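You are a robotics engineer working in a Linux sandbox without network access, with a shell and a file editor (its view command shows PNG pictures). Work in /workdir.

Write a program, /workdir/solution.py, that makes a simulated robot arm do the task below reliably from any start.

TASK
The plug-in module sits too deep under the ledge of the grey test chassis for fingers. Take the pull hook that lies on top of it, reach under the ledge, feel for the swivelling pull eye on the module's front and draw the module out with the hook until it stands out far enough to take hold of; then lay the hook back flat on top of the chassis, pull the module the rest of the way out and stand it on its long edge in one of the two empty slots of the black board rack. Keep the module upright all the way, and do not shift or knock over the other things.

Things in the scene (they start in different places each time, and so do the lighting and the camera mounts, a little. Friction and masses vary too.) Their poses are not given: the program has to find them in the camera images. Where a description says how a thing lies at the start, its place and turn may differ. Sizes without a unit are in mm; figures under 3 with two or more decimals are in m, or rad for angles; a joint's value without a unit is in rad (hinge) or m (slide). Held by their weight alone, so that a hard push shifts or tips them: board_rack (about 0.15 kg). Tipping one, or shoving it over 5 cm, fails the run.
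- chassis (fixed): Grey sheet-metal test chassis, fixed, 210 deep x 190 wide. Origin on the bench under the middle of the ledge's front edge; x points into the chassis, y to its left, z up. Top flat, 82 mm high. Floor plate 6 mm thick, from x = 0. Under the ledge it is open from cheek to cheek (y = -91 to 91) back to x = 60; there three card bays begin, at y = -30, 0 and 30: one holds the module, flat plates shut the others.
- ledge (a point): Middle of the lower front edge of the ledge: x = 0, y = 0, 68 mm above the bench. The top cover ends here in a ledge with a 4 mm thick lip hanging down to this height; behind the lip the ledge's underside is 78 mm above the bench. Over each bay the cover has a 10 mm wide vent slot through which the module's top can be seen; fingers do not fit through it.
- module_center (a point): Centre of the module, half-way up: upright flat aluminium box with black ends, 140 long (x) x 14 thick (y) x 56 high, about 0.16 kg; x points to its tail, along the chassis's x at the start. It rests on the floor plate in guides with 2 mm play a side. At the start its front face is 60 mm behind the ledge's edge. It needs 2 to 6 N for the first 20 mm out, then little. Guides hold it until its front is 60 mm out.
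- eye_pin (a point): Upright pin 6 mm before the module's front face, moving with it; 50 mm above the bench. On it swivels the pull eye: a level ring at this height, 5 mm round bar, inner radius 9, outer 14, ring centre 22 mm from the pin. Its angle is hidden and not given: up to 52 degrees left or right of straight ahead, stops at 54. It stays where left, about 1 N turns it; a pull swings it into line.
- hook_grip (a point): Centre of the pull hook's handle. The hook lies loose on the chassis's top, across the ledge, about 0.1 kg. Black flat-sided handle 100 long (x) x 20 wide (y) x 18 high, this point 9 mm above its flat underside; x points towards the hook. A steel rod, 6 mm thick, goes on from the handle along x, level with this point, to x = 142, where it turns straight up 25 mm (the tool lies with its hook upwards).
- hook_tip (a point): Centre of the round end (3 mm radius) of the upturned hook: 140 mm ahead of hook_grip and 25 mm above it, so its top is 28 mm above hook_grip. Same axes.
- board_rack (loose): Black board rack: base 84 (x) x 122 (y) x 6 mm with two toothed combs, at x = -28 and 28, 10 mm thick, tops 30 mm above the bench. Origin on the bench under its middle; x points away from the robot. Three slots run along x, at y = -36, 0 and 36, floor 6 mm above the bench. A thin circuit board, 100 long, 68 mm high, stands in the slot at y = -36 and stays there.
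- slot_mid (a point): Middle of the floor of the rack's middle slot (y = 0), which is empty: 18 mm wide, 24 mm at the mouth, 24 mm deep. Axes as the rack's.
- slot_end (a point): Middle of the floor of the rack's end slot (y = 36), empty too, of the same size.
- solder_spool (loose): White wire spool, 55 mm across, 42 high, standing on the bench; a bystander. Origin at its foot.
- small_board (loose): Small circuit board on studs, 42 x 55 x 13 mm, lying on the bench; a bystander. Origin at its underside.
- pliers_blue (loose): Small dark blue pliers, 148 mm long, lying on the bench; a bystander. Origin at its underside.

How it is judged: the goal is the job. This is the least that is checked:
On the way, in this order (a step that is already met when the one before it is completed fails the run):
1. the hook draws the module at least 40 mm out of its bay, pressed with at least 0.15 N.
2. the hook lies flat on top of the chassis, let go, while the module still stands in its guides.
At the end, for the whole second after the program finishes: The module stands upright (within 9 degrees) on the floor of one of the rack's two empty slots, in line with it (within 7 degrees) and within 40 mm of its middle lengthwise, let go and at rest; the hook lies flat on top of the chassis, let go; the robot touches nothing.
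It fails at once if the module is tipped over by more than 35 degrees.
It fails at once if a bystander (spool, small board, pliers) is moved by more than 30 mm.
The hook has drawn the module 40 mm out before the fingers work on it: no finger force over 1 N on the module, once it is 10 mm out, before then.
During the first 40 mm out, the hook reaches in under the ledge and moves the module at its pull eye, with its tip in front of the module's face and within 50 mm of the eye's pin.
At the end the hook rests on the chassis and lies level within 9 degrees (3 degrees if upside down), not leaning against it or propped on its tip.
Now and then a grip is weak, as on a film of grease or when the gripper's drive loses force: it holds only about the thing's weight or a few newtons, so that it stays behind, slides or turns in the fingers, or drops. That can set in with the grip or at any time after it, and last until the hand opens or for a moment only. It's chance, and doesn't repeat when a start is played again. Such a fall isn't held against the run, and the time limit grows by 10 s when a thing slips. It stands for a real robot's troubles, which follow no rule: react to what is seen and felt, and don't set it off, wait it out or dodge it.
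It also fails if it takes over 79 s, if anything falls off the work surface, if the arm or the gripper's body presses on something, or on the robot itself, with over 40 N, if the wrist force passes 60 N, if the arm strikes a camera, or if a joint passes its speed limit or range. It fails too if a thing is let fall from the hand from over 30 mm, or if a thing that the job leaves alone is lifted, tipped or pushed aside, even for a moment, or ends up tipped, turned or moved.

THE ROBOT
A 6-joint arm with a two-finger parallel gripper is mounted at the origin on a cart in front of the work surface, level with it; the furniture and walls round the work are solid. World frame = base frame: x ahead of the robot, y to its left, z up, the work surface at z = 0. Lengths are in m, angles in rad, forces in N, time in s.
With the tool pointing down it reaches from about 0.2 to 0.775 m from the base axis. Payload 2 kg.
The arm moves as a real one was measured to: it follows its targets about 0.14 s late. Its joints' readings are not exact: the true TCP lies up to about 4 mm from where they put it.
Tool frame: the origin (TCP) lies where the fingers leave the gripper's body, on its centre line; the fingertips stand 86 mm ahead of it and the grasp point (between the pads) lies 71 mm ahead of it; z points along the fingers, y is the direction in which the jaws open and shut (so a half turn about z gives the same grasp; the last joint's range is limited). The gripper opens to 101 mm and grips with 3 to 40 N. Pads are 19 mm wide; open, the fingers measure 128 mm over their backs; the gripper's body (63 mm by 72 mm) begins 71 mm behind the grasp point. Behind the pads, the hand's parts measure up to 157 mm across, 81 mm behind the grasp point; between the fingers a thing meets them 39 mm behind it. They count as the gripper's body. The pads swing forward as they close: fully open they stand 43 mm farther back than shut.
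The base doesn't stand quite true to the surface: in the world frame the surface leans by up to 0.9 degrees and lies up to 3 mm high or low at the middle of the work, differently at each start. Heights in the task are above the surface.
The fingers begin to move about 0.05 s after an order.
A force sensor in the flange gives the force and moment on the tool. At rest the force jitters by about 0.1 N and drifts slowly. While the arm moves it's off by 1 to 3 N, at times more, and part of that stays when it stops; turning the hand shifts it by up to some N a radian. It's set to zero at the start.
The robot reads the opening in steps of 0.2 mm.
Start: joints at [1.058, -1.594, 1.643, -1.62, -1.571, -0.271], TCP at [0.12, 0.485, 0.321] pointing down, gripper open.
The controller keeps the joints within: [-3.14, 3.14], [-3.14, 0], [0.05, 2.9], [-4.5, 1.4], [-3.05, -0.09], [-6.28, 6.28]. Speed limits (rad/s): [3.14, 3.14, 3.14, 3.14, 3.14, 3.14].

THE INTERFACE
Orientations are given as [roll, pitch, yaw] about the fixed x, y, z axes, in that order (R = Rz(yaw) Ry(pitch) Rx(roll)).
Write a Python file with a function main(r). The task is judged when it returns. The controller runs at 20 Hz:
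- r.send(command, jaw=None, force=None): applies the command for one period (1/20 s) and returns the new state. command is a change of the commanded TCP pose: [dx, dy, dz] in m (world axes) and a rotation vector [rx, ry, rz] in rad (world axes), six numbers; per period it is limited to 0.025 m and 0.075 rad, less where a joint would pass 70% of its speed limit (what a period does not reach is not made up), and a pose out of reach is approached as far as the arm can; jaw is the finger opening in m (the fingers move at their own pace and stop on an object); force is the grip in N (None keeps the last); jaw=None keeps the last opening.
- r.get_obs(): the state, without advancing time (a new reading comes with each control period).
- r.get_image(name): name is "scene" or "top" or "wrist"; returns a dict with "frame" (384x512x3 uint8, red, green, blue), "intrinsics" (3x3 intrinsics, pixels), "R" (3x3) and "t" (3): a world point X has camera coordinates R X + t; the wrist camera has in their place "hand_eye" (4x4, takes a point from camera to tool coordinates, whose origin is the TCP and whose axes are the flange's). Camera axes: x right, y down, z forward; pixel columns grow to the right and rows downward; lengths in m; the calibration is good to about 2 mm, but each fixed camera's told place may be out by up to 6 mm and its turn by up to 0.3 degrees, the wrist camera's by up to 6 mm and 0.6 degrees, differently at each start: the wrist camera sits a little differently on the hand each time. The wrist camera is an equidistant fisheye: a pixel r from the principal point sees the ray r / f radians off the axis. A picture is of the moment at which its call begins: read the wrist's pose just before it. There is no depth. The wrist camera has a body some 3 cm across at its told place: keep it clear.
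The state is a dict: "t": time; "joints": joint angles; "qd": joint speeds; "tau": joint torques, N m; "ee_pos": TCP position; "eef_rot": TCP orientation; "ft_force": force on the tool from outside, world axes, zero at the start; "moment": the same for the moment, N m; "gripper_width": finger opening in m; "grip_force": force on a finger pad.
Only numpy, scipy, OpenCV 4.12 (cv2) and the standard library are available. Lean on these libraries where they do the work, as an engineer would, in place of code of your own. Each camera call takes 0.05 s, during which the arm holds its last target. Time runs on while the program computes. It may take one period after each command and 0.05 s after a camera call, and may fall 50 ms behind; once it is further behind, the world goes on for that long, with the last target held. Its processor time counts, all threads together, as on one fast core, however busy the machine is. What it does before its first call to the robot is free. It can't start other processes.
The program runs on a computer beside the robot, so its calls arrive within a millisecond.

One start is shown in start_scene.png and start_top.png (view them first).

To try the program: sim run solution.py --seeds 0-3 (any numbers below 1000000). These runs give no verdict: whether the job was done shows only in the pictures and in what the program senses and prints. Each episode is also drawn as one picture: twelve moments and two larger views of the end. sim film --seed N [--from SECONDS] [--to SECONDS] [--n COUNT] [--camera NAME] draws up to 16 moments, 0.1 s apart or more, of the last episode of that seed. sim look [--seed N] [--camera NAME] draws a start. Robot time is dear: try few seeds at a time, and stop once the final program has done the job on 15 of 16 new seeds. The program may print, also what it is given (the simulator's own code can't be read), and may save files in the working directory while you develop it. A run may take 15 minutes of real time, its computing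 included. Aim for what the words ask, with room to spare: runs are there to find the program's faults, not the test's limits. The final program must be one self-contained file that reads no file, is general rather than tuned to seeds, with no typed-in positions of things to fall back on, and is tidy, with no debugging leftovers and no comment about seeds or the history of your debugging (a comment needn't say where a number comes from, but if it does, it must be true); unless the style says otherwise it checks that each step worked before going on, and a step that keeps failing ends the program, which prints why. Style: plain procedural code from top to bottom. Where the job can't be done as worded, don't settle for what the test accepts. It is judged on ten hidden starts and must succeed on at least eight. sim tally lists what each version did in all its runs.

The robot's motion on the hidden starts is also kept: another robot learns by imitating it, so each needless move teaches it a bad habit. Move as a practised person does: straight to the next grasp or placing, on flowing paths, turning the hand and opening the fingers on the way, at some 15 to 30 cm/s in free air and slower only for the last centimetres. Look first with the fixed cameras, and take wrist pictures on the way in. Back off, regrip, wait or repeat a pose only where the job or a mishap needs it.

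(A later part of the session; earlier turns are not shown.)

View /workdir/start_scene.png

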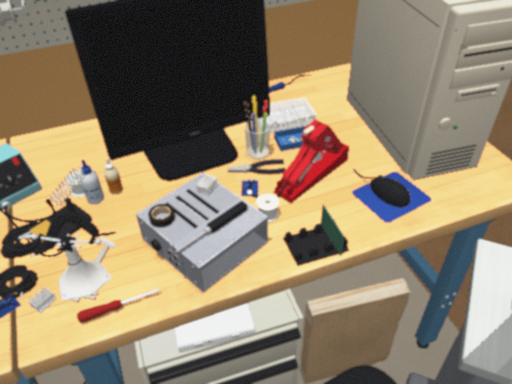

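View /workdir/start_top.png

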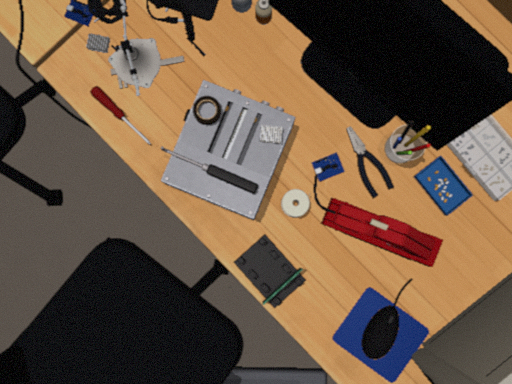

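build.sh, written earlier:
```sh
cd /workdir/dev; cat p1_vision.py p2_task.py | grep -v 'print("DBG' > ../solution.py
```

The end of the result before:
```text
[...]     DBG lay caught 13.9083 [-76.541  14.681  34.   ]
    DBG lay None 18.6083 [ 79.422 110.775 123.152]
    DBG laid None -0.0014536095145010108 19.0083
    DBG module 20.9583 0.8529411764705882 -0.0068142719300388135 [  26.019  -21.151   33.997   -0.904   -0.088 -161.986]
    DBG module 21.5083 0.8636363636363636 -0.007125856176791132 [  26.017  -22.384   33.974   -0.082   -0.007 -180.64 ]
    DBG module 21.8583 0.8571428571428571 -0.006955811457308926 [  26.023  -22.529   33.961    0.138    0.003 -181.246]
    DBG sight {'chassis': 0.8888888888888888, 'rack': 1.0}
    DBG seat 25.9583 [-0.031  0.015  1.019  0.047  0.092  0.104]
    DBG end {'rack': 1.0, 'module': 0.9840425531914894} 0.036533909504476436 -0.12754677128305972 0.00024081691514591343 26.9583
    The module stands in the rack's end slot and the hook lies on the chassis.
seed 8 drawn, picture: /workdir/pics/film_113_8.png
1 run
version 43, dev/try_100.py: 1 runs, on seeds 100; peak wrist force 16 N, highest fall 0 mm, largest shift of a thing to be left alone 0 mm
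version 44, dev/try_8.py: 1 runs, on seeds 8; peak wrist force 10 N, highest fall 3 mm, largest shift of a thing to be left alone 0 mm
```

```bash
cd /workdir; sh dev/build.sh; wc -l solution.py; awk 'length>120' solution.py; grep -n -i "dbg\|seed" solution.py; python3 -m py_compile solution.py; cat solution.py | head -520
```

```bash
cd /workdir; sed -n '521,1000p' solution.py
```

```bash
cd /workdir; sed -n '1001,1500p' solution.py
```

```text
1121 solution.py
"""Draw the plug-in module out with the pull hook and stand it in the board rack.

Every frame used here has z up. The "hand" frame has its origin between the shut
fingertips and x towards the wrist camera's side. Lengths are in m.
"""
import cv2
import numpy as np
from scipy.spatial.transform import Rotation

cv2.setNumThreads(1)
MM = 0.001
DEG = np.pi / 180
PERIOD, LAG = 0.05, 0.14            # s

TOP = 82 * MM                       # height of the chassis's top
BAYS = np.array([-30, 0, 30]) * MM
BAY_MOUTH = 60 * MM                 # where the bays, their guides and at first the module begin
TIP = np.array([140, 0, 25]) * MM   # the hook's tip in the hook's frame

# Outlines for the edge fit: low corner, high corner, rounding of the edges (mm), point spacing (mm).
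BOXES = {
    "chassis": ((0, -95, 0), (210, 95, 82), 1.0, 8),
    "hook": ((-50, -10, -9), (50, 10, 9), 3.0, 3),
    "rack": ((-42, -61, 0), (42, 61, 6), 0.3, 3),
    "module": ((-62, -7, -28), (62, 7, 28), 0.5, 2),     # the aluminium between its black ends
}

# The estimate: each body's pose in its parent's frame, and one joint covariance.
NAMES = ["hand", "wrist", "top", "chassis", "hook", "rack", "module"]
SLOT = {name: slice(6 * i, 6 * i + 6) for i, name in enumerate(NAMES)}
POSE = {name: np.eye(4) for name in NAMES}
PARENT = dict.fromkeys(NAMES)
COV = np.eye(6 * len(NAMES))
COMMANDED = np.eye(4)               # the hand's commanded pose


class Stop(Exception):
    """The job cannot go on."""


# ---------------------------------------------------------------- geometry

def frame(x=0.0, y=0.0, z=0.0, roll=0.0, pitch=0.0, yaw=0.0):
    T = np.eye(4)
    T[:3, :3] = Rotation.from_euler("xyz", [roll, pitch, yaw]).as_matrix()
    T[:3, 3] = x, y, z
    return T


def six(T):
    return np.r_[T[:3, 3], Rotation.from_matrix(T[:3, :3]).as_euler("xyz")]


def carry(T, points):
    return points @ T[:3, :3].T + T[:3, 3]


def heading(yaw):
    return np.array([np.cos(yaw), np.sin(yaw)])


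inv = np.linalg.inv
HAND_IN_TOOL = frame(z=86 * MM, roll=np.pi)


def hand_pose(obs):
    return frame(*obs["ee_pos"], *obs["eef_rot"]) @ HAND_IN_TOOL


def pad_rise(opening):
    """How far the fingertips stand back from their shut position; they swing on 55 mm links."""
    link, offset = 55 * MM, 3.3 * MM
    return np.sqrt(link ** 2 - offset ** 2) - np.sqrt(link ** 2 - (opening / 2 + offset) ** 2)


# ---------------------------------------------------------------- the estimate

def lineage(name):
    return [name] + lineage(PARENT[name]) if name else []


def world(name):
    return world(PARENT[name]) @ POSE[name] if name else np.eye(4)


def variances(mm, degrees):
    return np.diag(np.r_[np.broadcast_to(mm, 3) * MM, np.broadcast_to(degrees, 3) * DEG] ** 2)


def place(name, parent, pose, mm, degrees):
    """Set a body's pose afresh, with its standard deviations."""
    PARENT[name], POSE[name] = parent, pose
    COV[SLOT[name], :] = COV[:, SLOT[name]] = 0
    loosen(name, mm, degrees)


def loosen(name, mm, degrees):
    COV[SLOT[name], SLOT[name]] += variances(mm, degrees)


# ---------------------------------------------------------------- pictures

def snap(r, camera):
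    obs = r.get_obs()
    shot = r.get_image(camera)
    place("hand", None, hand_pose(obs), 0.2, 0.03)
    # A moving hand's picture is blurred, which makes it less sure along the path.
    blur = 0.07 * ((six(COMMANDED) - six(POSE["hand"]) + np.pi) % (2 * np.pi) - np.pi)
    COV[SLOT["hand"], SLOT["hand"]] += np.outer(blur, blur)
    if camera == "wrist" and PARENT["wrist"] is None:
        place("wrist", "hand", inv(HAND_IN_TOOL) @ shot["hand_eye"], 3.5, 0.35)
    if camera == "top" and not POSE["top"][2, 3]:
        place("top", None, inv(np.vstack([np.c_[shot["R"], shot["t"]], [0, 0, 0, 1]])), 3.5, 0.18)
    return {"camera": camera, "image": shot["frame"].astype(np.float32), "K": shot["intrinsics"],
            "opening": obs["gripper_width"]}


def project(view, points):
    p = carry(inv(world(view["camera"])), points)
    if view["camera"] == "wrist":
        off_axis = np.hypot(p[..., 0], p[..., 1]) + 1e-12
        scale = np.arctan2(off_axis, p[..., 2]) / off_axis
    else:
        scale = 1 / p[..., 2]
    return p[..., :2] * scale[..., None] * view["K"][[0, 1], [0, 1]] + view["K"][:2, 2]


def colours(view, pixels):
    return cv2.remap(view["image"], pixels.astype(np.float32), None, cv2.INTER_LINEAR,
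                     borderMode=cv2.BORDER_REPLICATE)


def woodiness(rgb):
    """1 on the bench's wood, in light or shade; 0 on grey, black, white, blue and red."""
    red, green, blue = np.moveaxis(rgb, -1, 0)
    warm = np.clip(((red - blue) / (red + blue + 100) - 0.04) / 0.17, 0, 1)
    return warm * np.clip((green / (red + 1) - 0.4) / 0.1, 0, 1)


def lightness(rgb, axis=None):
    """0 on black things, 1 on anything lighter. Glare lifts black, so its level is the darkest along an axis."""
    grey = rgb.mean(-1)
    return np.clip((grey - np.clip(grey.min(axis, keepdims=True), 30, 110)) / 100, 0, 1)


def in_sight(view, points, pixels):
    """Which points lie in the picture and are not hidden by the hand."""
    seen = np.all((pixels > 4) & (pixels < np.array(view["image"].shape[1::-1]) - 5), axis=-1)
    if view["camera"] == "wrist":
        eye, p = POSE["wrist"][:3, 3], carry(inv(POSE["hand"]), points)
        share = (eye[0] - 12 * MM) / np.maximum(eye[0] - p[..., 0], 1e-6)
        _, y, z = np.moveaxis(eye + share[..., None] * (p - eye), -1, 0)
        beside = abs(y) - view["opening"] / 2
        fingers = (z > -3 * MM) & (beside > -5 * MM) & (beside < np.where(z < 20 * MM, 18 * MM, 45 * MM))
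        seen &= ~((share < 1) & (fingers | (z > 70 * MM)))
    return seen


def hidden_by(view, name, low, high, points):
    """Which points the camera cannot see for a box (mm) in a body's frame."""
    to_body = inv(world(name))
    eye, p = (to_body @ world(view["camera"]))[:3, 3], carry(to_body, points)
    bounds = [(np.array(corner) * MM - eye) / (p - eye + 1e-12) for corner in (low, high)]
    return np.minimum(*bounds).max(-1) < np.minimum(np.maximum(*bounds).min(-1), 1)


def behind_chassis(view, points):
    return hidden_by(view, "chassis", (-2, -97, 0), (212, 97, 82), points)


def rack_cluttered(view, points):
    """Which points of the rack's base are covered by its combs, its board or the module."""
    hidden = hidden_by(view, "rack", (-53, -40, 6), (53, -32, 77), points)
    for x in (-28, 28):
        hidden |= hidden_by(view, "rack", (x - 7, -63, 0), (x + 7, 63, 31), points)
    if PARENT["module"]:
        hidden |= hidden_by(view, "module", (-110, -10, -28), (72, 10, 28), points)
    return hidden


def outline(view, name):
    """Points on a body's silhouette and their outward normals, in the body's frame."""
    if name == "hand":
        return fingertip_outline(view["opening"])
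    low, high, rounding, spacing = (np.array(v) * MM for v in BOXES[name])
    ends = np.array([low + rounding, high - rounding])
    eye = (inv(world(name)) @ world(view["camera"]))[:3, 3]
    facing = np.array([eye < ends[0], eye > ends[1]])
    points, normals = [], []
    for along, a, b in ((0, 1, 2), (1, 2, 0), (2, 0, 1)):
        for i, j in ((0, 0), (0, 1), (1, 0), (1, 1)):
            steps = np.arange(ends[0, along] + spacing / 2, ends[1, along], spacing)
            if facing[i, a] == facing[j, b]:
                continue
            p = np.zeros((len(steps), 3))
            p[:, along], p[:, a], p[:, b] = steps, ends[i, a], ends[j, b]
            n = np.cross(p - eye, np.eye(3)[along])
            n *= (np.sign(np.sum(n * (p - ends.mean(0)), 1)) / np.linalg.norm(n, axis=1))[:, None]
            points.append(p + rounding * n)
            normals.append(n)
    return np.vstack(points), np.vstack(normals)


def fingertip_outline(opening):
    """The pads' inner edges and the fingers' ends, as the wrist camera sees them."""
    rise, points, normals = pad_rise(opening), [], []
    for side in (-1, 1):
        for z in np.linspace(1, 12, 8) * MM:
            points.append((-9.5 * MM, side * opening / 2, rise + z))
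            normals.append((0, -side, 0))
        for y in np.linspace(4, 9, 5) * MM:
            points.append((9.5 * MM, side * (opening / 2 + y), rise))
            normals.append((0.91, 0, -0.41))
    return np.array(points), np.array(normals)


def edge_offsets(view, name, cov):
    """Look for a body's outline across its predicted place: Jacobian, offsets (px), share found."""
    T = world(name)
    points, normals = outline(view, name)
    points, normals = carry(T, points), normals @ T[:3, :3].T
    pixels = project(view, points)
    seen = in_sight(view, points, pixels) | (name == "hand")
    if name != "chassis":
        seen &= ~behind_chassis(view, points)
    if name == "rack":
        seen &= ~rack_cluttered(view, points)
    if seen.sum() < 6:
        return np.zeros((0, len(cov))), np.zeros(0), 0.0
    points, normals, pixels = points[seen], normals[seen], pixels[seen]
    slopes = (project(view, points[:, None] + 1e-4 * np.eye(3)) - pixels[:, None]) / 1e-4
    across = np.einsum("nk,nkp->np", normals, slopes)
    across /= np.linalg.norm(across, axis=1, keepdims=True)
    gradient = np.einsum("nkp,np->nk", slopes, across)
    J = np.zeros((len(points), len(cov)))
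    for sign, chain in ((1, lineage(name)), (-1, lineage(view["camera"]))):
        for body in chain:
            axes = world(PARENT[body])[:3, :3]
            lever = points - world(body)[:3, 3]
            J[:, SLOT[body]] += sign * np.c_[gradient @ axes, np.cross(lever, gradient) @ axes]
    spread = np.sqrt(np.sum((J @ cov) * J, 1) + 1.0)
    reach = int(np.clip(3 * spread.max(), 4, 30)) + 3
    steps = np.arange(-reach, reach + 1)
    rgb = colours(view, pixels[:, None] + steps[:, None] * across[:, None])
    if name == "module":
        slope = np.linalg.norm(np.diff(np.log(rgb + 30), axis=1), axis=-1)
    else:
        slope = np.diff(lightness(rgb, 1) if name in ("hook", "hand") else woodiness(rgb))
    rise = slope[:, :-3] + 2 * slope[:, 1:-2] + 2 * slope[:, 2:-1] + slope[:, 3:]
    score = rise * np.exp(-0.5 * (steps[2:-2] / (2.5 * spread[:, None])) ** 2)
    best, rows = np.argmax(score[:, 1:-1], 1) + 1, np.arange(len(points))
    window = np.linalg.norm(np.diff(rgb, axis=1), axis=-1)[rows[:, None], best[:, None] + np.arange(4)] ** 2
    offsets = steps[best + 2] + window @ (np.arange(4) - 1.5) / (window.sum(1) + 1e-9)
    good = score[rows, best] > 0.5
    return J[good], offsets[good], np.mean(good & (abs(offsets) < 1.5))


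def fit(view, names, passes=2):
    """Robust Kalman update from the bodies' outlines. Returns the share of each outline that fits."""
    information, moved, cov = inv(COV), np.zeros(len(COV)), COV
    for _ in range(passes):
        found = [edge_offsets(view, name, cov) for name in names]
        J, offsets = np.vstack([f[0] for f in found]), np.concatenate([f[1] for f in found])
        step = np.zeros(len(COV))
        for width in (12, 5, 2.5, 1.2, 0.8):
            weights = 1 / (1 + ((offsets - J @ step) / width) ** 2) ** 2
            posterior = inv(information + (J.T * weights) @ J)
            step = posterior @ (J.T @ (weights * offsets) - information @ moved)
        for name in NAMES:
            change = step[SLOT[name]]
            POSE[name] = POSE[name].copy()
            POSE[name][:3, :3] = cv2.Rodrigues(change[3:])[0] @ POSE[name][:3, :3]
            POSE[name][:3, 3] += change[:3]
        moved += step
        cov = posterior + 0.03 * COV
    COV[:] = (posterior + posterior.T) / 2
    return {name: f[2] for name, f in zip(names, found)}


def search(view, name, guesses, mm, degrees):
    """Fit a body from several guesses at its pose in the chassis's frame and keep the best. Returns its share."""
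    def start_at(pose):
        place(name, "chassis", pose, mm, degrees)
        return fit(view, [name], 4)[name], POSE[name]

    _, best = max(map(start_at, guesses), key=lambda result: result[0])
    return start_at(best)[0]


# ---------------------------------------------------------------- finding things from above

def plan_view(view, T, xs, ys, z):
    """The picture resampled on a level grid of frame T; rows go with x, columns with y."""
    grid = np.stack(np.meshgrid(xs, ys, [z], indexing="ij"), -1)[:, :, 0]
    return colours(view, project(view, carry(T, grid)))


def match(layers, xs, ys, yaws):
    """Best (score, x, y, yaw) of a pattern. Each layer is a map and its weighted (x0, x1, y0, y1) boxes in mm."""
    cell = (xs[1] - xs[0]) / MM
    radius = max(np.hypot(max(-b[0], b[1]), max(-b[2], b[3])) for _, boxes in layers for b, _ in boxes)
    steps = np.arange(-int(radius / cell) - 1, int(radius / cell) + 2) * cell
    X, Y = np.meshgrid(steps, steps, indexing="ij")
    best = (-np.inf,)
    for yaw in yaws:
        u, v = X * np.cos(yaw) + Y * np.sin(yaw), Y * np.cos(yaw) - X * np.sin(yaw)
        score = 0
        for image, boxes in layers:
            kernel = 0
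            for (x0, x1, y0, y1), weight in boxes:
                depth = np.minimum(np.minimum(u - x0, x1 - u), np.minimum(v - y0, y1 - v))
                kernel = kernel + weight * np.clip(depth / cell + 0.5, 0, 1)
            kernel = (kernel / kernel[kernel > 0].sum()).astype(np.float32)
            score = score + cv2.filter2D(image.astype(np.float32), -1, kernel)
        i, j = np.unravel_index(np.argmax(score), score.shape)
        best = max(best, (score[i, j], xs[i], ys[j], yaw))
    return best


def bordered(x, y, band, depth):
    """Pattern of a rectangle of half-sizes x, y that is low inside, to a depth, and high in a band round it."""
    outer, core = (x + band) * (y + band), max(x - depth, 0) * max(y - depth, 0)
    inside = (outer - x * y) / (x * y - core)
    boxes = [((-x - band, x + band, -y - band, y + band), 1), ((-x, x, -y, y), -1 - inside)]
    return boxes + [((depth - x, x - depth, depth - y, y - depth), inside)] * bool(core)


def find_chassis_and_rack(view):
    xs, ys = np.arange(0.28, 0.94, 4 * MM), np.arange(-0.40, 0.42, 4 * MM)
    wood = woodiness(plan_view(view, np.eye(4), xs, ys, TOP))
    score, x, y, yaw = match([(wood, bordered(105, 95, 16, 24))], xs, ys, np.arange(-44, 45, 4) * DEG)
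    if score < 0.5:
        raise Stop("the chassis is not to be seen")
    place("chassis", None, frame(x, y, yaw=yaw) @ frame(x=-105 * MM), (12, 12, 2.5), (0.55, 0.55, 3))
    fit(view, ["chassis"], 3)

    rgb = plan_view(view, np.eye(4), xs, ys, 6 * MM)
    red, green, blue = np.moveaxis(rgb, -1, 0)
    board = np.clip((green - red + 5) / 15, 0, 1) * (green > blue)
    bench = (woodiness(rgb) + np.clip((rgb.max(-1) - 60) / 70, 0, 1)) / 2
    layers = [(bench, bordered(42, 61, 10, 61)), (0.5 * board, [((-50, 50, -46, -32), 1)])]
    score, x, y, yaw = match(layers, xs, ys, np.arange(-78, 60, 6) * DEG)
    if score < 0.5:
        raise Stop("the rack is not to be seen")
    x, y, _, _, _, yaw = six(inv(POSE["chassis"]) @ frame(x, y, yaw=yaw))
    place("rack", "chassis", frame(x, y, yaw=yaw), (4, 4, 0.3), (0.1, 0.1, 4))
    fit(view, ["rack"], 3)


def find_hook(view, xs, ys, floor):
    """Look for the black handle lying at a given height in a patch of the chassis's frame."""
    light = lightness(plan_view(view, POSE["chassis"], xs, ys, floor + 14 * MM))
    score, x, y, yaw = match([(light, bordered(50, 10, 7, 10))], xs, ys, np.arange(-90, 90, 5) * DEG)
    if score < 0.35:
        return False
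    if heading(yaw) @ (50 * MM - x, -y) < 0:        # the rod points across the ledge, or in under it
        yaw += np.pi
    place("hook", "chassis", frame(x, y, floor + 9 * MM, yaw=yaw), (3, 3, 0.1), (0.1, 0.1, 3))
    return fit(view, ["hook"], 3)["hook"] > 0.6


def bay_brightness(view):
    """Log brightness, per bay, of what shows through its vent slot at the height of the module's top."""
    xs, ys = np.arange(90, 175, 4) * MM, np.arange(-3, 4, 1.5) * MM
    strips = [plan_view(view, POSE["chassis"], xs, bay + ys, TOP - 3 * MM) for bay in BAYS]
    return np.log([np.median(s.mean(-1), 0).max() for s in strips])


def black_edge(view, name, start, expected, z, sign):
    """How far along x from its expected place a body's centre line turns from black to light (sign 1) or from
    light to black (sign -1), going outwards from start. Places are in mm; None if there is no such edge."""
    xs = np.sign(expected) * np.arange(start, 110, 0.5)
    rgb = np.median(plan_view(view, world(name), xs * MM, np.linspace(-2, 2, 5) * MM, z * MM), 1)
    light = lightness(rgb)
    change = sign * (light[6:] - light[:-6])
    if change.max() < 0.25:
        return None
    beyond = abs(xs[3:-3]) - abs(expected)      # what lies beyond may be another part, so it counts for less
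    best = np.argmax((change >= 0.25) * change / (1 + (beyond / np.where(beyond > 0, 8, 20)) ** 2))
    near = slice(max(best - 3, 0), best + 9)
    weights = np.maximum(sign * np.diff(rgb.mean(-1)), 0)[near] ** 2
    return (weights @ (xs[1:] + xs[:-1])[near] / (2 * weights.sum()) - expected) * MM


# ---------------------------------------------------------------- free room on the bench

MAP_X, MAP_Y = np.arange(-280, 150) * MM, np.arange(-350, 200) * MM     # in the chassis's frame
ROOM = {}
REACH = 128 * MM        # from the fingers to the hook's tip
SIDESTEP = 26 * MM      # takes the tip out from under the ring

# Footprints as discs (x, y, radius): the module about its centre, the hook and fingers about the tip.
MODULE_DISCS = np.array([(x, y, 0) for x in range(-70, 71, 4) for y in (-7, 7)]) * MM
HOOK_DISCS = np.array([(-x, 0, 3 if x < 72 else 10) for x in range(0, 191, 5)]
                      + [(-REACH / MM, y, 12) for y in (-19, 19)]) * MM


def map_room(view):
    """Map the distance to the chassis, to the rack, to the other things on the bench and to the bench's edge."""
    grid = np.stack(np.meshgrid(MAP_X[::2], MAP_Y[::2], [40 * MM], indexing="ij"), -1)[:, :, 0] + (MM / 2, MM / 2, 0)
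    points = carry(POSE["chassis"], grid)
    pixels = project(view, points)
    size = len(MAP_Y), len(MAP_X)
    wood = cv2.resize(woodiness(colours(view, pixels)) * in_sight(view, points, pixels), size)

    def rectangle(T, x, y):
        mask = np.zeros(wood.shape, np.uint8)
        corners = carry(T, np.array([(x, y, 0), (-x, y, 0), (-x, -y, 0), (x, -y, 0)]) * MM)
        cells = np.round((corners[:, 1::-1] - (MAP_Y[0], MAP_X[0])) / MM).astype(np.int32)
        return cv2.fillConvexPoly(mask, cells, 1) > 0

    _, labels, stats, _ = cv2.connectedComponentsWithStats((wood > 0.8).astype(np.uint8))
    largest = (labels == 1 + np.argmax(stats[1:, cv2.CC_STAT_AREA])).astype(np.uint8)
    border = np.vstack(cv2.findContours(largest, cv2.RETR_EXTERNAL, cv2.CHAIN_APPROX_SIMPLE)[0])
    bench = cv2.fillConvexPoly(np.zeros_like(largest), cv2.convexHull(border), 1)
    things = cv2.erode(bench, np.ones((11, 11))) * (wood < 0.6)
    things = cv2.morphologyEx(things, cv2.MORPH_OPEN, np.ones((5, 5))) > 0
    chassis, rack = frame(105 * MM), POSE["rack"]
    masks = {"chassis": rectangle(chassis, 105, 95), "edge": bench == 0,
             "rack": rectangle(rack, 42, 61) | rectangle(rack @ frame(y=-36 * MM), 50, 2),
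             "others": things & ~rectangle(chassis, 114, 106) & ~rectangle(rack, 48, 67)
                       & ~rectangle(rack @ frame(y=-40 * MM), 60, 14)}
    for name, mask in masks.items():
        ROOM[name] = (cv2.distanceTransform((~mask).astype(np.uint8), cv2.DIST_L2, 0) - 0.5) * MM


def clearance(things, poses, discs):
    """Least gap to the named things of a footprint carried along poses (x, y, yaw)."""
    poses = np.atleast_2d(poses)[:, None]
    cos, sin = np.cos(poses[..., 2]), np.sin(poses[..., 2])
    x = poses[..., 0] + cos * discs[:, 0] - sin * discs[:, 1]
    y = poses[..., 1] + sin * discs[:, 0] + cos * discs[:, 1]
    cells = (np.stack([y - MAP_Y[0], x - MAP_X[0]], -1) / MM).astype(np.float32)
    return min(np.min(cv2.remap(ROOM[name], cells, None, cv2.INTER_LINEAR, borderMode=cv2.BORDER_REPLICATE)
                      - discs[:, 2]) for name in things)


def first_with_room(options, gaps, wanted):
    """The first option that leaves the wanted gap, or else the roomiest, and its gap."""
    gaps = np.array(gaps)
    best = np.argmax(gaps >= min(wanted, gaps.max() - 0.2 * MM))
    return options[best], gaps[best]


def flat(T):
    return six(T)[[0, 1, 5]]


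def standing(pose, lift=0.0):
    """The module upright at (x, y, yaw), at its height on the floor plate plus a lift."""
    return frame(pose[0], pose[1], 34 * MM + lift, yaw=pose[2])


def lane_pose(plan, front):
    """(x, y, yaw) of the module on its way out, swung aside as far as the play in its guides allows."""
    engaged = max(front + 140 * MM - BAY_MOUTH, MM)
    yaw = np.sign(plan["swing"]) * min(abs(plan["swing"]), 4 * MM / engaged)
    x = front + 70 * MM
    return np.array([x, plan["bay"] + (x - BAY_MOUTH - engaged / 2) * np.tan(yaw), yaw])


def pull_point(plan, front):
    """Where the hook's tip is when it has drawn the module's front to x = front."""
    x, y, yaw = lane_pose(plan, front)
    lead = np.sign(plan["swing"]) * np.interp(front, (0, 40 * MM), (20 * DEG, 0))
    return np.array([x, y]) - 76 * MM * heading(yaw) - 28 * MM * heading(yaw + lead)


def entry_lane(plan):
    """The y at which the tip goes in under the ledge, clear of the eye however that is turned."""
    return plan["bay"] + plan["entry"] * 40 * MM


def slant_at(plan, tip):
    """The hook's yaw. In a narrow gap it pivots about the fingers as the tip goes sideways."""
    return plan["slant"] + plan["pivot"] * (tip[1] - plan["bay"]) / REACH


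def hook_gap(plan, corners):
    """The hook's least gap to the things on the bench and to the chassis's cheeks as its tip runs through corners."""
    tips = np.linspace(corners[:-1], corners[1:], 8).reshape(-1, 2)
    slants = slant_at(plan, tips.T)
    mouth = tips[:, 1] - np.maximum(tips[:, 0], 0) * np.tan(slants)
    return min(clearance(["rack", "others"], np.c_[tips, slants], HOOK_DISCS), 87 * MM - abs(mouth).max())


def plan_lane(bay):
    """How to get the hook in and the module out past whatever stands in front of the chassis.

    The plan holds the bay's y, the module's swing, the x to which its front is drawn, the hook's slant,
    whether the hook pivots, and the sides (1 is left) on which the tip enters and leaves.
    """
    options = [{"bay": bay, "swing": swing} for swing in sorted(np.arange(-14, 15) * DEG, key=abs)]
    fronts = np.arange(0, -156, -4) * MM
    gaps = [clearance(["rack", "others"], [lane_pose(p, f) for f in fronts], MODULE_DISCS) for p in options]
    plan, gap = first_with_room(options, gaps, 8 * MM)
    if gap < 0.5 * MM:
        raise Stop("a bystander stands in the module's only way out, and it may not be moved")
    plan["drawn"] = -28 * MM if plan["swing"] else -44 * MM
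    pull = [pull_point(plan, front) for front in np.linspace(30 * MM, plan["drawn"], 5)]
    options = [{**plan, "pivot": pivot, "slant": slant, "entry": entry, "exit": leave}
               for pivot in (0, 1) for slant in sorted(np.arange(-45, 46, 5) * DEG, key=abs)
               for entry, leave in ((1, 1), (-1, 1), (-1, -1))]
    gaps = [hook_gap(p, np.array([(-15 * MM, entry_lane(p)), (43 * MM, entry_lane(p)),
                                  (41 * MM, bay - p["entry"] * 20 * MM), *pull, pull[-1] + (0, p["exit"] * SIDESTEP)]))
            for p in options]
    plan, gap = first_with_room(options, gaps, 8 * MM)
    if gap < MM:
        raise Stop("the bystanders leave no room to reach in with the hook")
    return plan


def plan_slot():
    """The module's place in the rack's frame: in the end slot, as near its middle as there is room for."""
    spots = [frame(x * MM, 36 * MM, 34 * MM) for x in (0, -7, 7, -14, 14, -21, 21)]
    gaps = [clearance(["chassis", "others"], flat(POSE["rack"] @ spot), MODULE_DISCS) for spot in spots]
    return first_with_room(spots, gaps, 10 * MM)[0]


def plan_stand(start):
```

```text
    """The nearest place where the module can stand on the bench, with a way to it that is no tighter than the start."""
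    shifts = np.stack(np.meshgrid(np.arange(-20, 71, 5) * MM, np.arange(-120, 81, 5) * MM,
                                  np.arange(-75, 76, 15) * DEG), -1).reshape(-1, 3)
    middle, things = np.array([(-12, 0, 0), (12, 0, 0)]) * MM, ["chassis", "rack", "others"]
    wanted = min(4 * MM, clearance(things, start, MODULE_DISCS) - 0.1 * MM)
    for shift in shifts[np.argsort(np.linalg.norm(shifts * (1, 1, 0.1), axis=1))]:
        spot = start + shift
        if (clearance(["edge"], spot, middle) > 8 * MM and clearance(things, spot, MODULE_DISCS) > 4 * MM
                and clearance(things, np.linspace(start, spot, 8), MODULE_DISCS) > wanted):
            return spot
    raise Stop("the module has slipped and there is nowhere to stand it for a new grip")


# ---------------------------------------------------------------- motion and touch

WRENCHES, PAD_FORCES = [], []   # what was felt in every period so far
ACCELERATION, TURN_RATE = 0.9, 1.15                     # m/s^2, rad/s
FAST, BRISK, SLOW, CREEP = 0.28, 0.15, 0.04, 0.008      # m/s
WIDTH = {"hook": 20 * MM, "module": 14 * MM}
FLANGE = np.array([0, 0, 0.31])     # the force sensor in the hand's frame


def send(r, pose, jaw=None):
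    """Command the hand towards a pose for one period, inside the controller's step limits."""
    old, new = COMMANDED @ inv(HAND_IN_TOOL), pose @ inv(HAND_IN_TOOL)
    shift, turn = new[:3, 3] - old[:3, 3], Rotation.from_matrix(new[:3, :3] @ old[:3, :3].T).as_rotvec()
    share = 1 / max(1, np.linalg.norm(shift) / 0.024, np.linalg.norm(turn) / 0.074)
    old[:3, 3] += share * shift
    old[:3, :3] = Rotation.from_rotvec(share * turn).as_matrix() @ old[:3, :3]
    COMMANDED[:] = old @ HAND_IN_TOOL
    obs = r.send(share * np.r_[shift, turn], jaw=jaw, force=40)
    WRENCHES.append(np.r_[obs["ft_force"], obs["moment"]])
    PAD_FORCES.append(obs["grip_force"])
    return obs


def hold(r, seconds, jaw=None):
    for _ in range(round(seconds / PERIOD)):
        obs = send(r, COMMANDED, jaw)
    return obs


def fresh_wrench():
    """What has been added to the force and moment in the last third of a second; this cancels the sensor's drift."""
    return WRENCHES[-1] - np.median(WRENCHES[-9:-4], axis=0)


def tip_force(wrench, axis):
    """Force on the hook's tip along the chassis's x (axis 0) or y (axis 1), from the moment, the finer signal."""
    lever = COMMANDED[:3, :3] @ (carry(POSE["hook"], TIP) - FLANGE)
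    per_newton = np.cross(lever, POSE["chassis"][:3, axis])
    weights = per_newton * (1, 1, 3 if axis else 0)     # a push from the side shows best about the upright
    return wrench[..., 3:] @ weights / (per_newton @ weights)


def grip_unsound():
    """A sound grip keeps a steady pad force, a little below the one ordered."""
    return PAD_FORCES[-1] < 20 or min(PAD_FORCES[-3:]) > 40.5


def move(r, base, legs, held="hand", jaw=None, look=None, within=1.0, feel=None, firm=()):
    """Take the hand, or the thing it holds, through poses given in a body's frame, rounding the corners.

    legs are (pose, speed) pairs; the path follows the estimate as pictures improve it.
    feel(leg) is asked every period, and look() a few times a second within a given distance of the end;
    either may stop the move by naming a reason. It also stops when the held thing is "lost" or, on the
    legs listed in firm, when the grip is felt to go "weak". Returns the reason, or None on arrival.
    """
    start = six(COMMANDED)

    def targets():
        to_hand = np.eye(4) if held == "hand" else inv(POSE[held])
        poses = np.array([start] + [six(world(base) @ pose @ to_hand) for pose, _ in legs])
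        poses[:, 5] = np.unwrap(poses[:, 5])
        return poses

    goal = aim = targets()
    spans = np.diff(goal, axis=0)
    durations = np.maximum(np.linalg.norm(spans[:, :3], axis=1) / [speed for _, speed in legs],
                           np.linalg.norm(spans[:, 3:], axis=1) / TURN_RATE) + 1e-3
    rates = np.pad(spans / durations[:, None] * (1, 1, 1, 0.25, 0.25, 0.25), ((1, 1), (0, 0)))
    blends = np.maximum(np.linalg.norm(np.diff(rates, axis=0), axis=1) / ACCELERATION, 0.15)
    durations = np.maximum(durations, (blends[:-1] + blends[1:]) / 2)
    corners = blends[0] / 2 + np.r_[0, np.cumsum(durations)]
    end = corners[-1] + blends[-1] / 2
    look_gaps = np.where(np.linalg.norm(spans[:, 3:], axis=1) / durations > 0.8, 0.6, 0.28)
    began, clock, looked, leg = r.get_obs()["t"], 0.0, -0.15, 0
    while clock < end or abs(goal - aim)[-1, :3].max() > 0.3 * MM:
        # A picture holds the target for a period, so the step before it goes half a period further.
        looking = (look and looked + look_gaps[leg] <= clock + PERIOD < end and legs[leg][1] > CREEP
                   and np.linalg.norm(goal[-1, :3] - COMMANDED[:3, 3]) < within)
        clock = min(clock + 1.5 * PERIOD, r.get_obs()["t"] - began + PERIOD * (1.5 if looking else 1))
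        phase = (clock - corners) / blends + 0.5
        inside = np.clip(phase, 0, 1)
        ramps = blends * (inside ** 3 - inside ** 4 / 2 + np.maximum(phase - 1, 0))
        aim = aim + 0.35 * (goal - aim)
        obs = send(r, frame(*(start + (-np.diff(ramps) / durations) @ np.diff(aim, axis=0))), jaw)
        leg = np.searchsorted(corners[1:-1], clock - LAG)
        if held != "hand" and obs["gripper_width"] < WIDTH[held] - 5 * MM:
            return "lost"
        if leg in firm and grip_unsound():
            return "weak"
        reason = feel and feel(leg)
        if not reason and np.linalg.norm((WRENCHES[-1] - np.median(WRENCHES[-20:], axis=0))[:3]) > 40:
            send(r, hand_pose(obs))
            raise Stop("the hand has run into something")
        if not reason and looking:
            looked, reason = clock, look()
            goal = targets()
        if reason:
            return reason
    return None


def raised(pose, height):
    return frame(z=height) @ pose


def commanded(name="hand"):
    """Where, in the chassis's frame, the hand or the thing it holds is being sent."""
    return inv(POSE["chassis"]) @ COMMANDED @ (np.eye(4) if name == "hand" else POSE[name])


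def observe(r, names):
    """Take a wrist picture and refine the estimate of the named bodies."""
    view = snap(r, "wrist")
    loosen("chassis", 0.3, 0.02)
    view["fits"] = fit(view, names, 3)
    return view


def grip(r, name):
    """Close on a thing. If it is there it now moves with the hand, squared up by the pads."""
    obs = hold(r, 0.15, jaw=0.0)
    for _ in range(20):
        previous, obs = obs, hold(r, PERIOD)
        if abs(obs["gripper_width"] - previous["gripper_width"]) < 0.1 * MM:
            break
    if abs(obs["gripper_width"] - WIDTH[name]) > 3 * MM:
        return False
    x, _, z, _, pitch, _ = six(inv(hand_pose(obs)) @ world(name))
    place(name, "hand", frame(x, 0, z, pitch=pitch), (0.05, 0.4, 0.05), (0.05, 0.05, 0.3))
    return True


def release(r, name, floor):
    """Open the hand; the thing then stands level on a floor at the given height."""
    hold(r, 0.1)
    x, y, yaw = flat(commanded(name))
    hold(r, 0.25, jaw=WIDTH[name] + 18 * MM)
    height = floor + BOXES[name][1][2] * MM
    place(name, "chassis", frame(x, y, height, yaw=yaw), (1, 1, 0.3), (0.2, 0.2, 1))


def lower_until_touch(r, base, pose, name, newtons):
    """Set down a thing that may have shifted in the fingers."""
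    legs = [(raised(pose, -3 * MM), CREEP)]
    if (inv(world(base) @ pose) @ COMMANDED @ POSE[name])[2, 3] > 6 * MM:
        legs.insert(0, (raised(pose, 4 * MM), 0.018))
    reason = move(r, base, legs, name, feel=lambda leg: fresh_wrench()[2] > newtons and "touch")
    if reason == "touch":
        send(r, hand_pose(r.get_obs()))
        return None
    return reason


# ---------------------------------------------------------------- work with the hook

GRASPABLE = -24 * MM                                # the module's front, out far enough for the fingers
HOOK_HOLD = frame(TIP[0] - REACH, 0, -5.5 * MM)     # the fingertips on the handle, at the hook's centre of mass
DIP = 3 * DEG                                       # nose down, so that the tip can go low with the handle clear
Z_FREE, Z_UNDER, Z_FEEL, Z_HOOKED, Z_CLEAR = np.array([34, 38, 53.5, 58, 132]) * MM     # heights of the tip


def tip_at(plan, xy, z):
    return frame(*xy, z, pitch=DIP, yaw=slant_at(plan, xy)) @ frame(*-TIP)


def tip_now():
    return carry(commanded("hook"), TIP)


def hook_slide(view):
    """How far ahead of its estimated place the black handle is seen to end; None if it is not seen."""
    return black_edge(view, "hook", 22, 50, 6.5, 1)


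def watch_hook(r, state):
    """Keep the chassis in view, and tell whether the handle has moved in the fingers."""
    slide = hook_slide(observe(r, ["chassis"]))
    slipped = slide is None or abs(slide) > (2.5 * MM if "seen" in state else 5 * MM)
    if slipped or "seen" not in state:
        POSE["hook"] = POSE["hook"] @ frame(slide or 0.0)
    state["seen"] = True
    if slipped:
        state["askew"] = True
        return "slipped"
    return None


def reach_for_hook(r):
    """Come down over the handle, refining the estimate. Returns what the vent slots showed on the way."""
    vents = []

    def look():
        offset = (inv(world("hook")) @ hand_pose(r.get_obs()))[:3, 3]
        if offset[2] > 20 * MM:
            view = observe(r, ["chassis", "hook", "hand"] if np.hypot(*offset[:2]) < 0.06 else ["chassis", "hook"])
            vents.append(bay_brightness(view))

    here = inv(world("hook")) @ COMMANDED
    offset = (inv(HOOK_HOLD) @ here)[:3, 3]
    legs = [(HOOK_HOLD, SLOW)]
    if abs(offset[1]) > 6 * MM or abs(offset[2]) > 20 * MM:
        legs = [(raised(HOOK_HOLD, 85 * MM), FAST), (raised(HOOK_HOLD, 15 * MM), BRISK)] + legs
        if offset[2] < 40 * MM:
            legs.insert(0, (raised(here, 60 * MM - offset[2]), BRISK))
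    if move(r, "hook", legs, jaw=42 * MM, look=look, within=0.17,
            feel=lambda leg: leg == len(legs) - 1 and fresh_wrench()[2] > 8 and "touch"):
        send(r, raised(hand_pose(r.get_obs()), 4 * MM))
    return vents


def way_out(plan):
    """Legs that take the hook from wherever it is to above the ledge: down out of the eye, aside, back and up."""
    (x, y, z), pose, legs = tip_now(), commanded("hook"), []
    if z > TOP or abs(six(pose)[4]) < DIP / 2:      # not at the eye: above the ledge, or just picked off the bench
        if z < TOP and x > -15 * MM and abs(y) < 95 * MM:
            pose = frame(-15 * MM - x, 0, 3 * MM) @ pose
            legs.append((pose, 0.08))
        return legs + [(raised(pose, max(Z_CLEAR - z, 0)), BRISK)]
    if abs(y - entry_lane(plan)) > 3 * MM and z < Z_HOOKED + 6 * MM:
        if z > Z_FEEL + MM:
            x += 4 * MM                 # ease off the ring first
            legs.append((tip_at(plan, (x, y), z - 2 * MM), SLOW))
        z, aside = (Z_FREE, y + plan["exit"] * SIDESTEP) if x < -15 * MM else (Z_UNDER, entry_lane(plan))
        legs += [(tip_at(plan, (x, y), z), 0.08), (tip_at(plan, (x, aside), z), 0.07)]
        y = aside
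    if x > -15 * MM:
        x = -15 * MM
        legs.append((tip_at(plan, (x, y), z), 0.1))
    return legs + [(tip_at(plan, (x, y), Z_CLEAR), FAST)]


def feel_for_eye(r, plan, state):
    """Sweep the tip sideways at the eye's height until it touches, then raise it through the ring."""
    side, pin = -plan["entry"], np.array([state["front"] - 6 * MM, plan["bay"]])
    legs = [(tip_at(plan, pin + (-13 * MM, side * y * MM), Z_FEEL), speed) for y, speed in ((-6, 0.04), (13, 0.02))]
    reason = move(r, "chassis", legs, "hook", firm=(0, 1),
                  feel=lambda leg: -side * tip_force(fresh_wrench(), 1) > 0.5 and "touch")
    if reason != "touch":
        return reason or "missed"
    # The ring's centre lies on a circle round the pin, beyond the tip and touching it.
    tip = tip_now()[:2]
    rings = pin - 22 * MM * heading(np.arange(-54, 55) * DEG).T
    rings = rings[side * (rings[:, 1] - tip[1]) >= min(6 * MM, np.max(side * (rings[:, 1] - tip[1])))]
    ring = rings[np.argmin(abs(np.linalg.norm(rings - tip, axis=1) - 16 * MM))]
    ring = tip + 16 * MM * (ring - tip) / np.linalg.norm(ring - tip)
    legs = [(tip_at(plan, tip, Z_UNDER), 0.06), (tip_at(plan, ring, Z_UNDER), 0.06),
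            (tip_at(plan, ring, Z_HOOKED), 0.035)]
    return move(r, "chassis", legs, "hook", look=lambda: watch_hook(r, state), firm=(0, 1, 2),
                feel=lambda leg: leg == 2 and fresh_wrench()[2] < -3 and "missed")


def pull(r, plan, state):
    """Draw the module out. Its connector must be felt to hold back at first, or the hook is not in the eye."""
    start, idle, first = state["front"], np.median(WRENCHES[-6:], axis=0), len(WRENCHES)
    fronts = np.linspace(max(start - 24 * MM, plan["drawn"]), plan["drawn"], 5)
    legs = [(tip_at(plan, pull_point(plan, front), Z_HOOKED), 0.1 if i else 0.05) for i, front in enumerate(fronts)]

    def feel(leg):
        tugs = tip_force(np.array(WRENCHES[first:]) - idle, 0)
        if leg > 0 and start > BAY_MOUTH - 8 * MM and np.sum(tugs > 0.7) < 3:
            return "missed"
        return tugs[-1] > 15 and "jammed"

    reason = move(r, "chassis", legs, "hook", look=lambda: watch_hook(r, state), feel=feel, firm=(0,))
    if reason != "missed":
        state["front"] = min(start, tip_now()[0] + 34 * MM)
    return reason


def draw_module(r, plan, state):
    """From the hook in hand to the module standing out. Returns what went wrong, if anything."""
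    inner = np.array([state["front"] - 17 * MM, entry_lane(plan)])
    outer = np.array([min(inner[0], -15 * MM), inner[1]])
    legs = way_out(plan) + [(tip_at(plan, outer, Z_CLEAR), FAST), (tip_at(plan, outer, Z_FEEL), BRISK),
                            (tip_at(plan, inner, Z_FEEL), 0.1)]
    for _ in range(2):
        reason = move(r, "chassis", legs, "hook", look=lambda: watch_hook(r, state), firm=range(len(legs)))
        reason = reason or feel_for_eye(r, plan, state) or pull(r, plan, state)
        if reason != "missed":
            break
        print("The hook missed the eye.")
        legs = [(tip_at(plan, tip_now()[:2], Z_UNDER), 0.06), (tip_at(plan, inner, Z_UNDER), 0.08),
                (tip_at(plan, inner, Z_FEEL), 0.05)]
    return reason


def lay_hook_back(r, plan, state, rest):
    """Free the hook and lay it on the chassis's top. Returns False if it was lost on the way."""
    def feel(leg):
        (x, _, z), wrench = tip_now(), fresh_wrench()
        if leg >= len(out):
            return legs[leg][1] == SLOW and wrench[2] > 5 and "touch"
        aside = plan["exit"] if x < -15 * MM else plan["entry"]
        held_back = z < Z_UNDER + 4 * MM and -aside * tip_force(wrench, 1) > 0.9
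        held_down = Z_HOOKED + 6 * MM < z < Z_CLEAR - 5 * MM and x < 0 and tip_force(wrench, 0) < -1.2
        return (held_back or held_down) and "caught"

    for _ in range(5):
        pose, out, legs = commanded("hook"), [], []
        if np.linalg.norm((pose - rest)[:2, 3]) < 15 * MM:
            rest = frame(*pose[:2, 3], rest[2, 3], yaw=flat(pose)[2])
        else:
            out = way_out(plan)
            legs = out + [(raised(rest, 16 * MM), FAST)]
        if "askew" in state or grip_unsound():      # carry it higher and feel for the top
            legs = [(raised(p, 15 * MM) if p[2, 3] > TOP else p, speed) for p, speed in legs]
            reason = legs and move(r, "chassis", legs, "hook", feel=feel)
            reason = reason or lower_until_touch(r, "chassis", rest, "hook", 4)
        else:
            legs.append((raised(rest, 0.7 * MM), SLOW))
            reason = move(r, "chassis", legs, "hook", look=lambda: watch_hook(r, state), feel=feel,
                          firm=range(len(legs) - 1))
        if reason == "caught":                      # the tip is higher than it was thought to be
            POSE["hook"] = POSE["hook"] @ HOOK_HOLD @ frame(pitch=-2.5 * DEG) @ inv(HOOK_HOLD)
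            move(r, "chassis", [(tip_at(plan, tip_now()[:2], Z_UNDER), BRISK)], "hook")
        elif reason not in ("slipped", "weak"):
            break
        state["askew"] = True
    else:
        raise Stop("the hook does not come free of the eye")
    if reason == "lost":
        return False
    if reason == "touch":
        send(r, hand_pose(r.get_obs()))
    release(r, "hook", TOP)
    slide = hook_slide(snap(r, "wrist"))
    if slide is not None:
        POSE["hook"] = POSE["hook"] @ frame(slide)
    return slide is not None and abs(slide) < 30 * MM


def search_for_hook(r):
    """Rise clear and look for the hook, on the chassis and then on the bench, round where it was last held."""
    x, y, yaw = flat(commanded())
    lookout = frame(x, y, 0.21, yaw=yaw) @ frame(-40 * MM)
    move(r, "chassis", [(frame(x, y, 0.16, yaw=yaw), BRISK), (lookout, BRISK)], jaw=42 * MM)
    view = observe(r, ["chassis"])
    xs, ys = (np.arange(-150, 151, 3) * MM + centre for centre in (x, y))
    if find_hook(view, xs, ys, TOP) and POSE["hook"][0, 3] > 0:
        return
    if find_hook(view, xs, ys, 0.0) and clearance(["edge"], flat(POSE["hook"] @ HOOK_HOLD), np.zeros((1, 3))) > 0:
        return
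    raise Stop("the hook slipped from the fingers and is not to be found")


# ---------------------------------------------------------------- work with the module

def module_end(view, end, start=48):
    """How far the module's front (end -1) or tail (end 1) is from its estimated place along it; None if unseen."""
    return black_edge(view, "module", start, end * 62, 28, -1)


def visible_ends(view):
    """Which of the module's ends the camera should see: the tail (1), and the front (-1) between the fingers."""
    tail = carry(world("module"), np.array([(56, 0, 28), (70, 0, 28)]) * MM)
    tail_seen = np.all(in_sight(view, tail, project(view, tail)) & ~behind_chassis(view, tail))
    front_seen = (inv(POSE["hand"]) @ world("module"))[0, 3] > 25 * MM
    return [end for end, seen in ((1, tail_seen), (-1, front_seen)) if seen]


def in_bay(pose):
    """Whether the tail of the module at (x, y, yaw) is still over the floor plate."""
    tail = pose[:2] + 70 * MM * heading(pose[2])
    return tail[0] > 0 and abs(tail[1]) < 91 * MM


def module_hold():
    """The fingertips on the module's top, over its centre or as near to it as the ledge allows."""
    x, _, yaw = flat(POSE["module"])
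    return frame(min(0, (-16 * MM - x) / np.cos(yaw)), 0, 12 * MM)


def reach_for_module(r, plan, front):
    """Rise from the hook and come down over the module's front. Returns the x at which that is seen, or None."""
    fronts, doubt = [], ((0.5, 2.5, 0.3), (0.3, 0.1, 2))

    def look():
        view = observe(r, ["chassis"])
        above = six(inv(world("module")) @ POSE["hand"])
        if abs(above[1]) > 12 * MM or abs(above[5]) > 25 * DEG:
            return
        share = fit(view, ["module"], 3)["module"]
        if share < 0.75 and not fronts:     # it may have been left anywhere within the play of its guides
            guesses = [standing(lane_pose({**plan, "swing": swing * DEG}, front)) for swing in (0, -3, 3, -6, 6)]
            share = search(view, "module", guesses, *doubt)
        shift = module_end(view, -1, (POSE["module"][0, 3] + 12 * MM) / MM)
        if shift is not None and share > 0.45:
            fronts.append(POSE["module"][0, 3] + shift - 70 * MM)

    def feel(leg):
        return leg > 1 and ("unseen" if not fronts and commanded()[2, 3] < TOP else fresh_wrench()[2] > 8 and "touch")

    place("module", "chassis", standing(lane_pose(plan, front)), *doubt)
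    grasp, here = module_hold(), commanded()
    clear = inv(POSE["module"]) @ raised(here, max(TOP + 36 * MM - here[2, 3], 0))
    legs = [(clear, BRISK), (raised(grasp, 72 * MM), FAST), (raised(grasp, 20 * MM), BRISK), (grasp, 0.06)]
    reason = move(r, "module", legs, jaw=36 * MM, look=look, feel=feel)
    if reason == "unseen":
        hold(r, 0.15)
        look()
        if not fronts:
            return None
        reason = move(r, "module", legs[2:], look=look, feel=lambda leg: feel(leg + 2))
    if reason == "touch":
        send(r, raised(hand_pose(r.get_obs()), 4 * MM))
    seen = min(fronts, key=lambda x: abs(x - front))
    POSE["module"] = POSE["module"] @ frame(seen + 70 * MM - POSE["module"][0, 3])
    return seen


def carry_legs(plan, slot):
    """Legs, in the chassis's frame, out of the bay, round the chassis's corner and to above the slot."""
    start, goal = flat(commanded("module")), flat(slot)
    legs, front = [], start[0] - 70 * MM
    if in_bay(start):
        fronts = [f for f in np.arange(-36, -70, -6) * MM if f < front - 2 * MM and plan["swing"]] + [-152 * MM]
        legs = [(standing(lane_pose(plan, f), 1.5 * MM), BRISK) for f in fronts]
        legs.insert(0, (standing(lane_pose(plan, front - 3 * MM), 1.5 * MM), SLOW))
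        start = lane_pose(plan, fronts[-1])
    way = [start, goal]
    if clearance(["chassis"], np.linspace(start, goal, 30)[3:-1], MODULE_DISCS) < 7 * MM:
        yaw = (start[2] + goal[2]) / 2
        way.insert(1, np.r_[np.array([-14 * MM, np.sign(goal[1]) * 108 * MM]) - 70 * MM * heading(yaw), yaw])
    swept = np.linspace(way[:-1], way[1:], 20).reshape(-1, 3)
    lift = 36 * MM if clearance(["others"], swept, MODULE_DISCS) > 12 * MM else 56 * MM
    return legs + [(standing(pose, lift), 0.2) for pose in way]


def watch_module(r, state):
    """Keep the rack in view, and tell whether the module has moved in the fingers."""
    loosen("rack", (0.6, 0.6, 0.1), 0.03)
    view = observe(r, ["chassis", "rack"] if "slipped" in state else ["chassis", "rack", "module"])
    shifts = [] if "slipped" in state else [module_end(view, end) for end in visible_ends(view)]
    # A module that slides shifts both ends; one that droops is seen to grow shorter.
    if None in shifts or max(map(abs, shifts), default=0) > 3 * MM or np.any(np.diff(shifts) > 1.2 * MM):
        POSE["module"] = POSE["module"] @ frame(max(shifts[0] or 0.0, 0.0))
        state["slipped"] = True
        return "slipped"
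    return None


def rack_moved(r):
    """Take a sharp picture of the rack. If it is not where it stood, search round there for it."""
    old = POSE["rack"]
    loosen("rack", (1.5, 1.5, 0.1), 0.03)
    view = observe(r, ["chassis", "rack"])
    if view["fits"]["rack"] > 0.75:
        return False
    guesses = [old @ frame(y=y * MM, yaw=yaw * DEG) for y in (0, -10, 10, -20, -30, -40) for yaw in (0, -15)]
    if search(view, "rack", guesses, (5, 5, 0.3), (0.1, 0.1, 6)) < 0.8:
        place("rack", "chassis", old, (5, 5, 0.3), (0.1, 0.1, 6))
    return True


def seat_module(r, slot, state):
    """Lower the module to the slot's floor. If it catches in the slot's mouth, try a little to either side."""
    for attempt, nudge in enumerate((0, 1.5 * MM, -1.5 * MM, 0)):
        target = slot @ frame(y=nudge)
        legs = [(raised(target, height * MM), speed)
                for height, speed in ((23, SLOW), (13, 0.035), (3.5, 0.05), (-3, CREEP))]
        if rack_moved(r) or attempt:
            legs.insert(0, (raised(target, 28 * MM), SLOW))
        reason = "slipped" in state or move(
            r, "rack", legs, "module", look=lambda: watch_module(r, state),
            feel=lambda leg: fresh_wrench()[2] > (3 if leg == len(legs) - 1 else 6) and "touch")
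        if "slipped" in state:
            return lower_until_touch(r, "rack", target, "module", 10)
```

```text
        if reason != "touch":
            return reason
        send(r, hand_pose(r.get_obs()))
        if (inv(POSE["rack"] @ slot) @ commanded("module"))[2, 3] < 8 * MM:
            return None
        print("The module caught in the slot's mouth; trying again.")
    raise Stop("the module does not go into the slot")


def carry_module(r, plan):
    """From the module in hand to the module on the slot's floor. Returns what went wrong, if anything."""
    slot, state = plan_slot(), {}
    legs = [(inv(POSE["rack"]) @ pose, speed) for pose, speed in carry_legs(plan, POSE["rack"] @ slot)]
    legs.append((raised(slot, 29 * MM), 0.08))
    reason = move(r, "rack", legs, "module", look=lambda: watch_module(r, state), firm=range(len(legs)))
    if reason in ("weak", "slipped"):
        send(r, hand_pose(r.get_obs()))
        if np.linalg.norm((inv(POSE["rack"] @ slot) @ commanded("module"))[:2, 3]) < 10 * MM and not rack_moved(r):
            state["slipped"] = True     # already over the slot, which is then the nearest place to set it down
            reason = move(r, "rack", [(raised(slot, 32 * MM), SLOW)], "module")
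    return reason or seat_module(r, slot, state)


def set_module_down(r, plan):
    """After a slip, put the module where it stands by itself: back in its guides, or else on the bench."""
    pose = flat(commanded("module"))
    if in_bay(pose - (12 * MM, 0, 0)):
        fronts = np.r_[np.arange(pose[0] - 60 * MM, plan["drawn"], 10 * MM), max(pose[0] - 70 * MM, plan["drawn"])]
        return move(r, "chassis", [(standing(lane_pose(plan, f), 0.3 * MM), 0.08) for f in fronts], "module")
    legs = []
    if in_bay(pose + (8 * MM, 0, 0)):
        pose = lane_pose(plan, -152 * MM)
        legs = [(standing(pose, 1.5 * MM), 0.08)]
    spot = standing(plan_stand(pose), -6 * MM)
    height = commanded("module")[2, 3] - spot[2, 3]
    legs += [(raised(spot, height), 0.12), (raised(spot, min(height, 15 * MM)), 0.07)]
    return move(r, "chassis", legs, "module") or lower_until_touch(r, "chassis", spot, "module", 10)


def regrip_module(r):
    """Let go, see where the module stands and bring the open fingers to the best hold."""
    inside = in_bay(flat(commanded("module")) if PARENT["module"] == "hand" else flat(POSE["module"]))
    if PARENT["module"] == "hand":
        release(r, "module", 6 * MM if inside else 0.0)
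    loosen("module", (0, 2 if inside else 4, 0), (0, 0, 1 if inside else 3))
    view = observe(r, ["chassis", "module"])
    ends, start = ([-1], (POSE["module"][0, 3] + 8 * MM) / MM) if inside else (visible_ends(view), 25)
    shift = module_end(view, ends[0], start) if ends else None
    if shift is None or not (inside or view["fits"]["module"] > 0.4):
        raise Stop("the module slipped from the fingers and no longer stands where it can be taken")
    POSE["module"] = POSE["module"] @ frame(shift)
    if not inside and rack_moved(r):
        print("The rack is not seen where it stood.")
    move(r, "module", [(module_hold(), 0.08)], jaw=32 * MM)


# ---------------------------------------------------------------- the job

def do_job(r):
    # Find everything with the top camera; the wrist camera refines it on the way in.
    COMMANDED[:] = hand_pose(r.get_obs())
    top = snap(r, "top")
    find_chassis_and_rack(top)
    if not find_hook(top, np.arange(-30, 240, 3) * MM, np.arange(-125, 125, 3) * MM, TOP):
        raise Stop("the hook does not lie on the chassis")
    map_room(top)
    vents = [bay_brightness(top)] + reach_for_hook(r)
    plan = plan_lane(BAYS[np.argmax(np.sum(vents, axis=0))])
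    rest, front = POSE["hook"].copy(), BAY_MOUTH

    # Draw the module out with the hook and lay the hook back.
    for _ in range(5):
        state, reason = {"front": front}, None
        if not grip(r, "hook"):
            reason = "lost"
        elif front > GRASPABLE:
            reason = draw_module(r, plan, state)
        if reason == "lost" or not lay_hook_back(r, plan, state, rest):
            reason = "lost"
            search_for_hook(r)
        if state["front"] <= GRASPABLE and POSE["hook"][2, 3] > TOP:
            seen = reach_for_module(r, plan, state["front"])
            if seen is not None and seen < GRASPABLE + 4 * MM:
                break
            reason, state["front"] = "the module does not stand out", BAY_MOUTH if seen is None else seen
        print(f"Taking a new grip on the hook ({reason}).")
        front = state["front"]
        reach_for_hook(r)
    else:
        raise Stop("the hook keeps failing to draw the module out")

    # Pull the module the rest of the way out and stand it in the rack.
    for _ in range(5):
        if grip(r, "module"):
            reason = carry_module(r, plan)
            if not reason:
                break
            print(f"Taking a new grip on the module ({reason}).")
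            if reason != "lost":
                set_module_down(r, plan)
        else:
            hold(r, 0.3, jaw=36 * MM)
        regrip_module(r)
    else:
        raise Stop("the module keeps slipping")

    # Let go, rise clear and check the result.
    release(r, "module", 6 * MM)
    move(r, "chassis", [(raised(commanded(), 60 * MM), BRISK)])
    view = observe(r, ["rack", "module"])
    _, y, yaw = flat(inv(POSE["rack"]) @ POSE["module"])
    if view["fits"]["module"] < 0.5 or abs(y - 36 * MM) > 4 * MM or abs(yaw) > 4 * DEG:
        raise Stop("the module does not stand in the slot")
    print("The module stands in the rack's end slot and the hook lies on the chassis.")


def main(r):
    try:
        do_job(r)
    except Stop as reason:
        print("Stopped:", reason)
```

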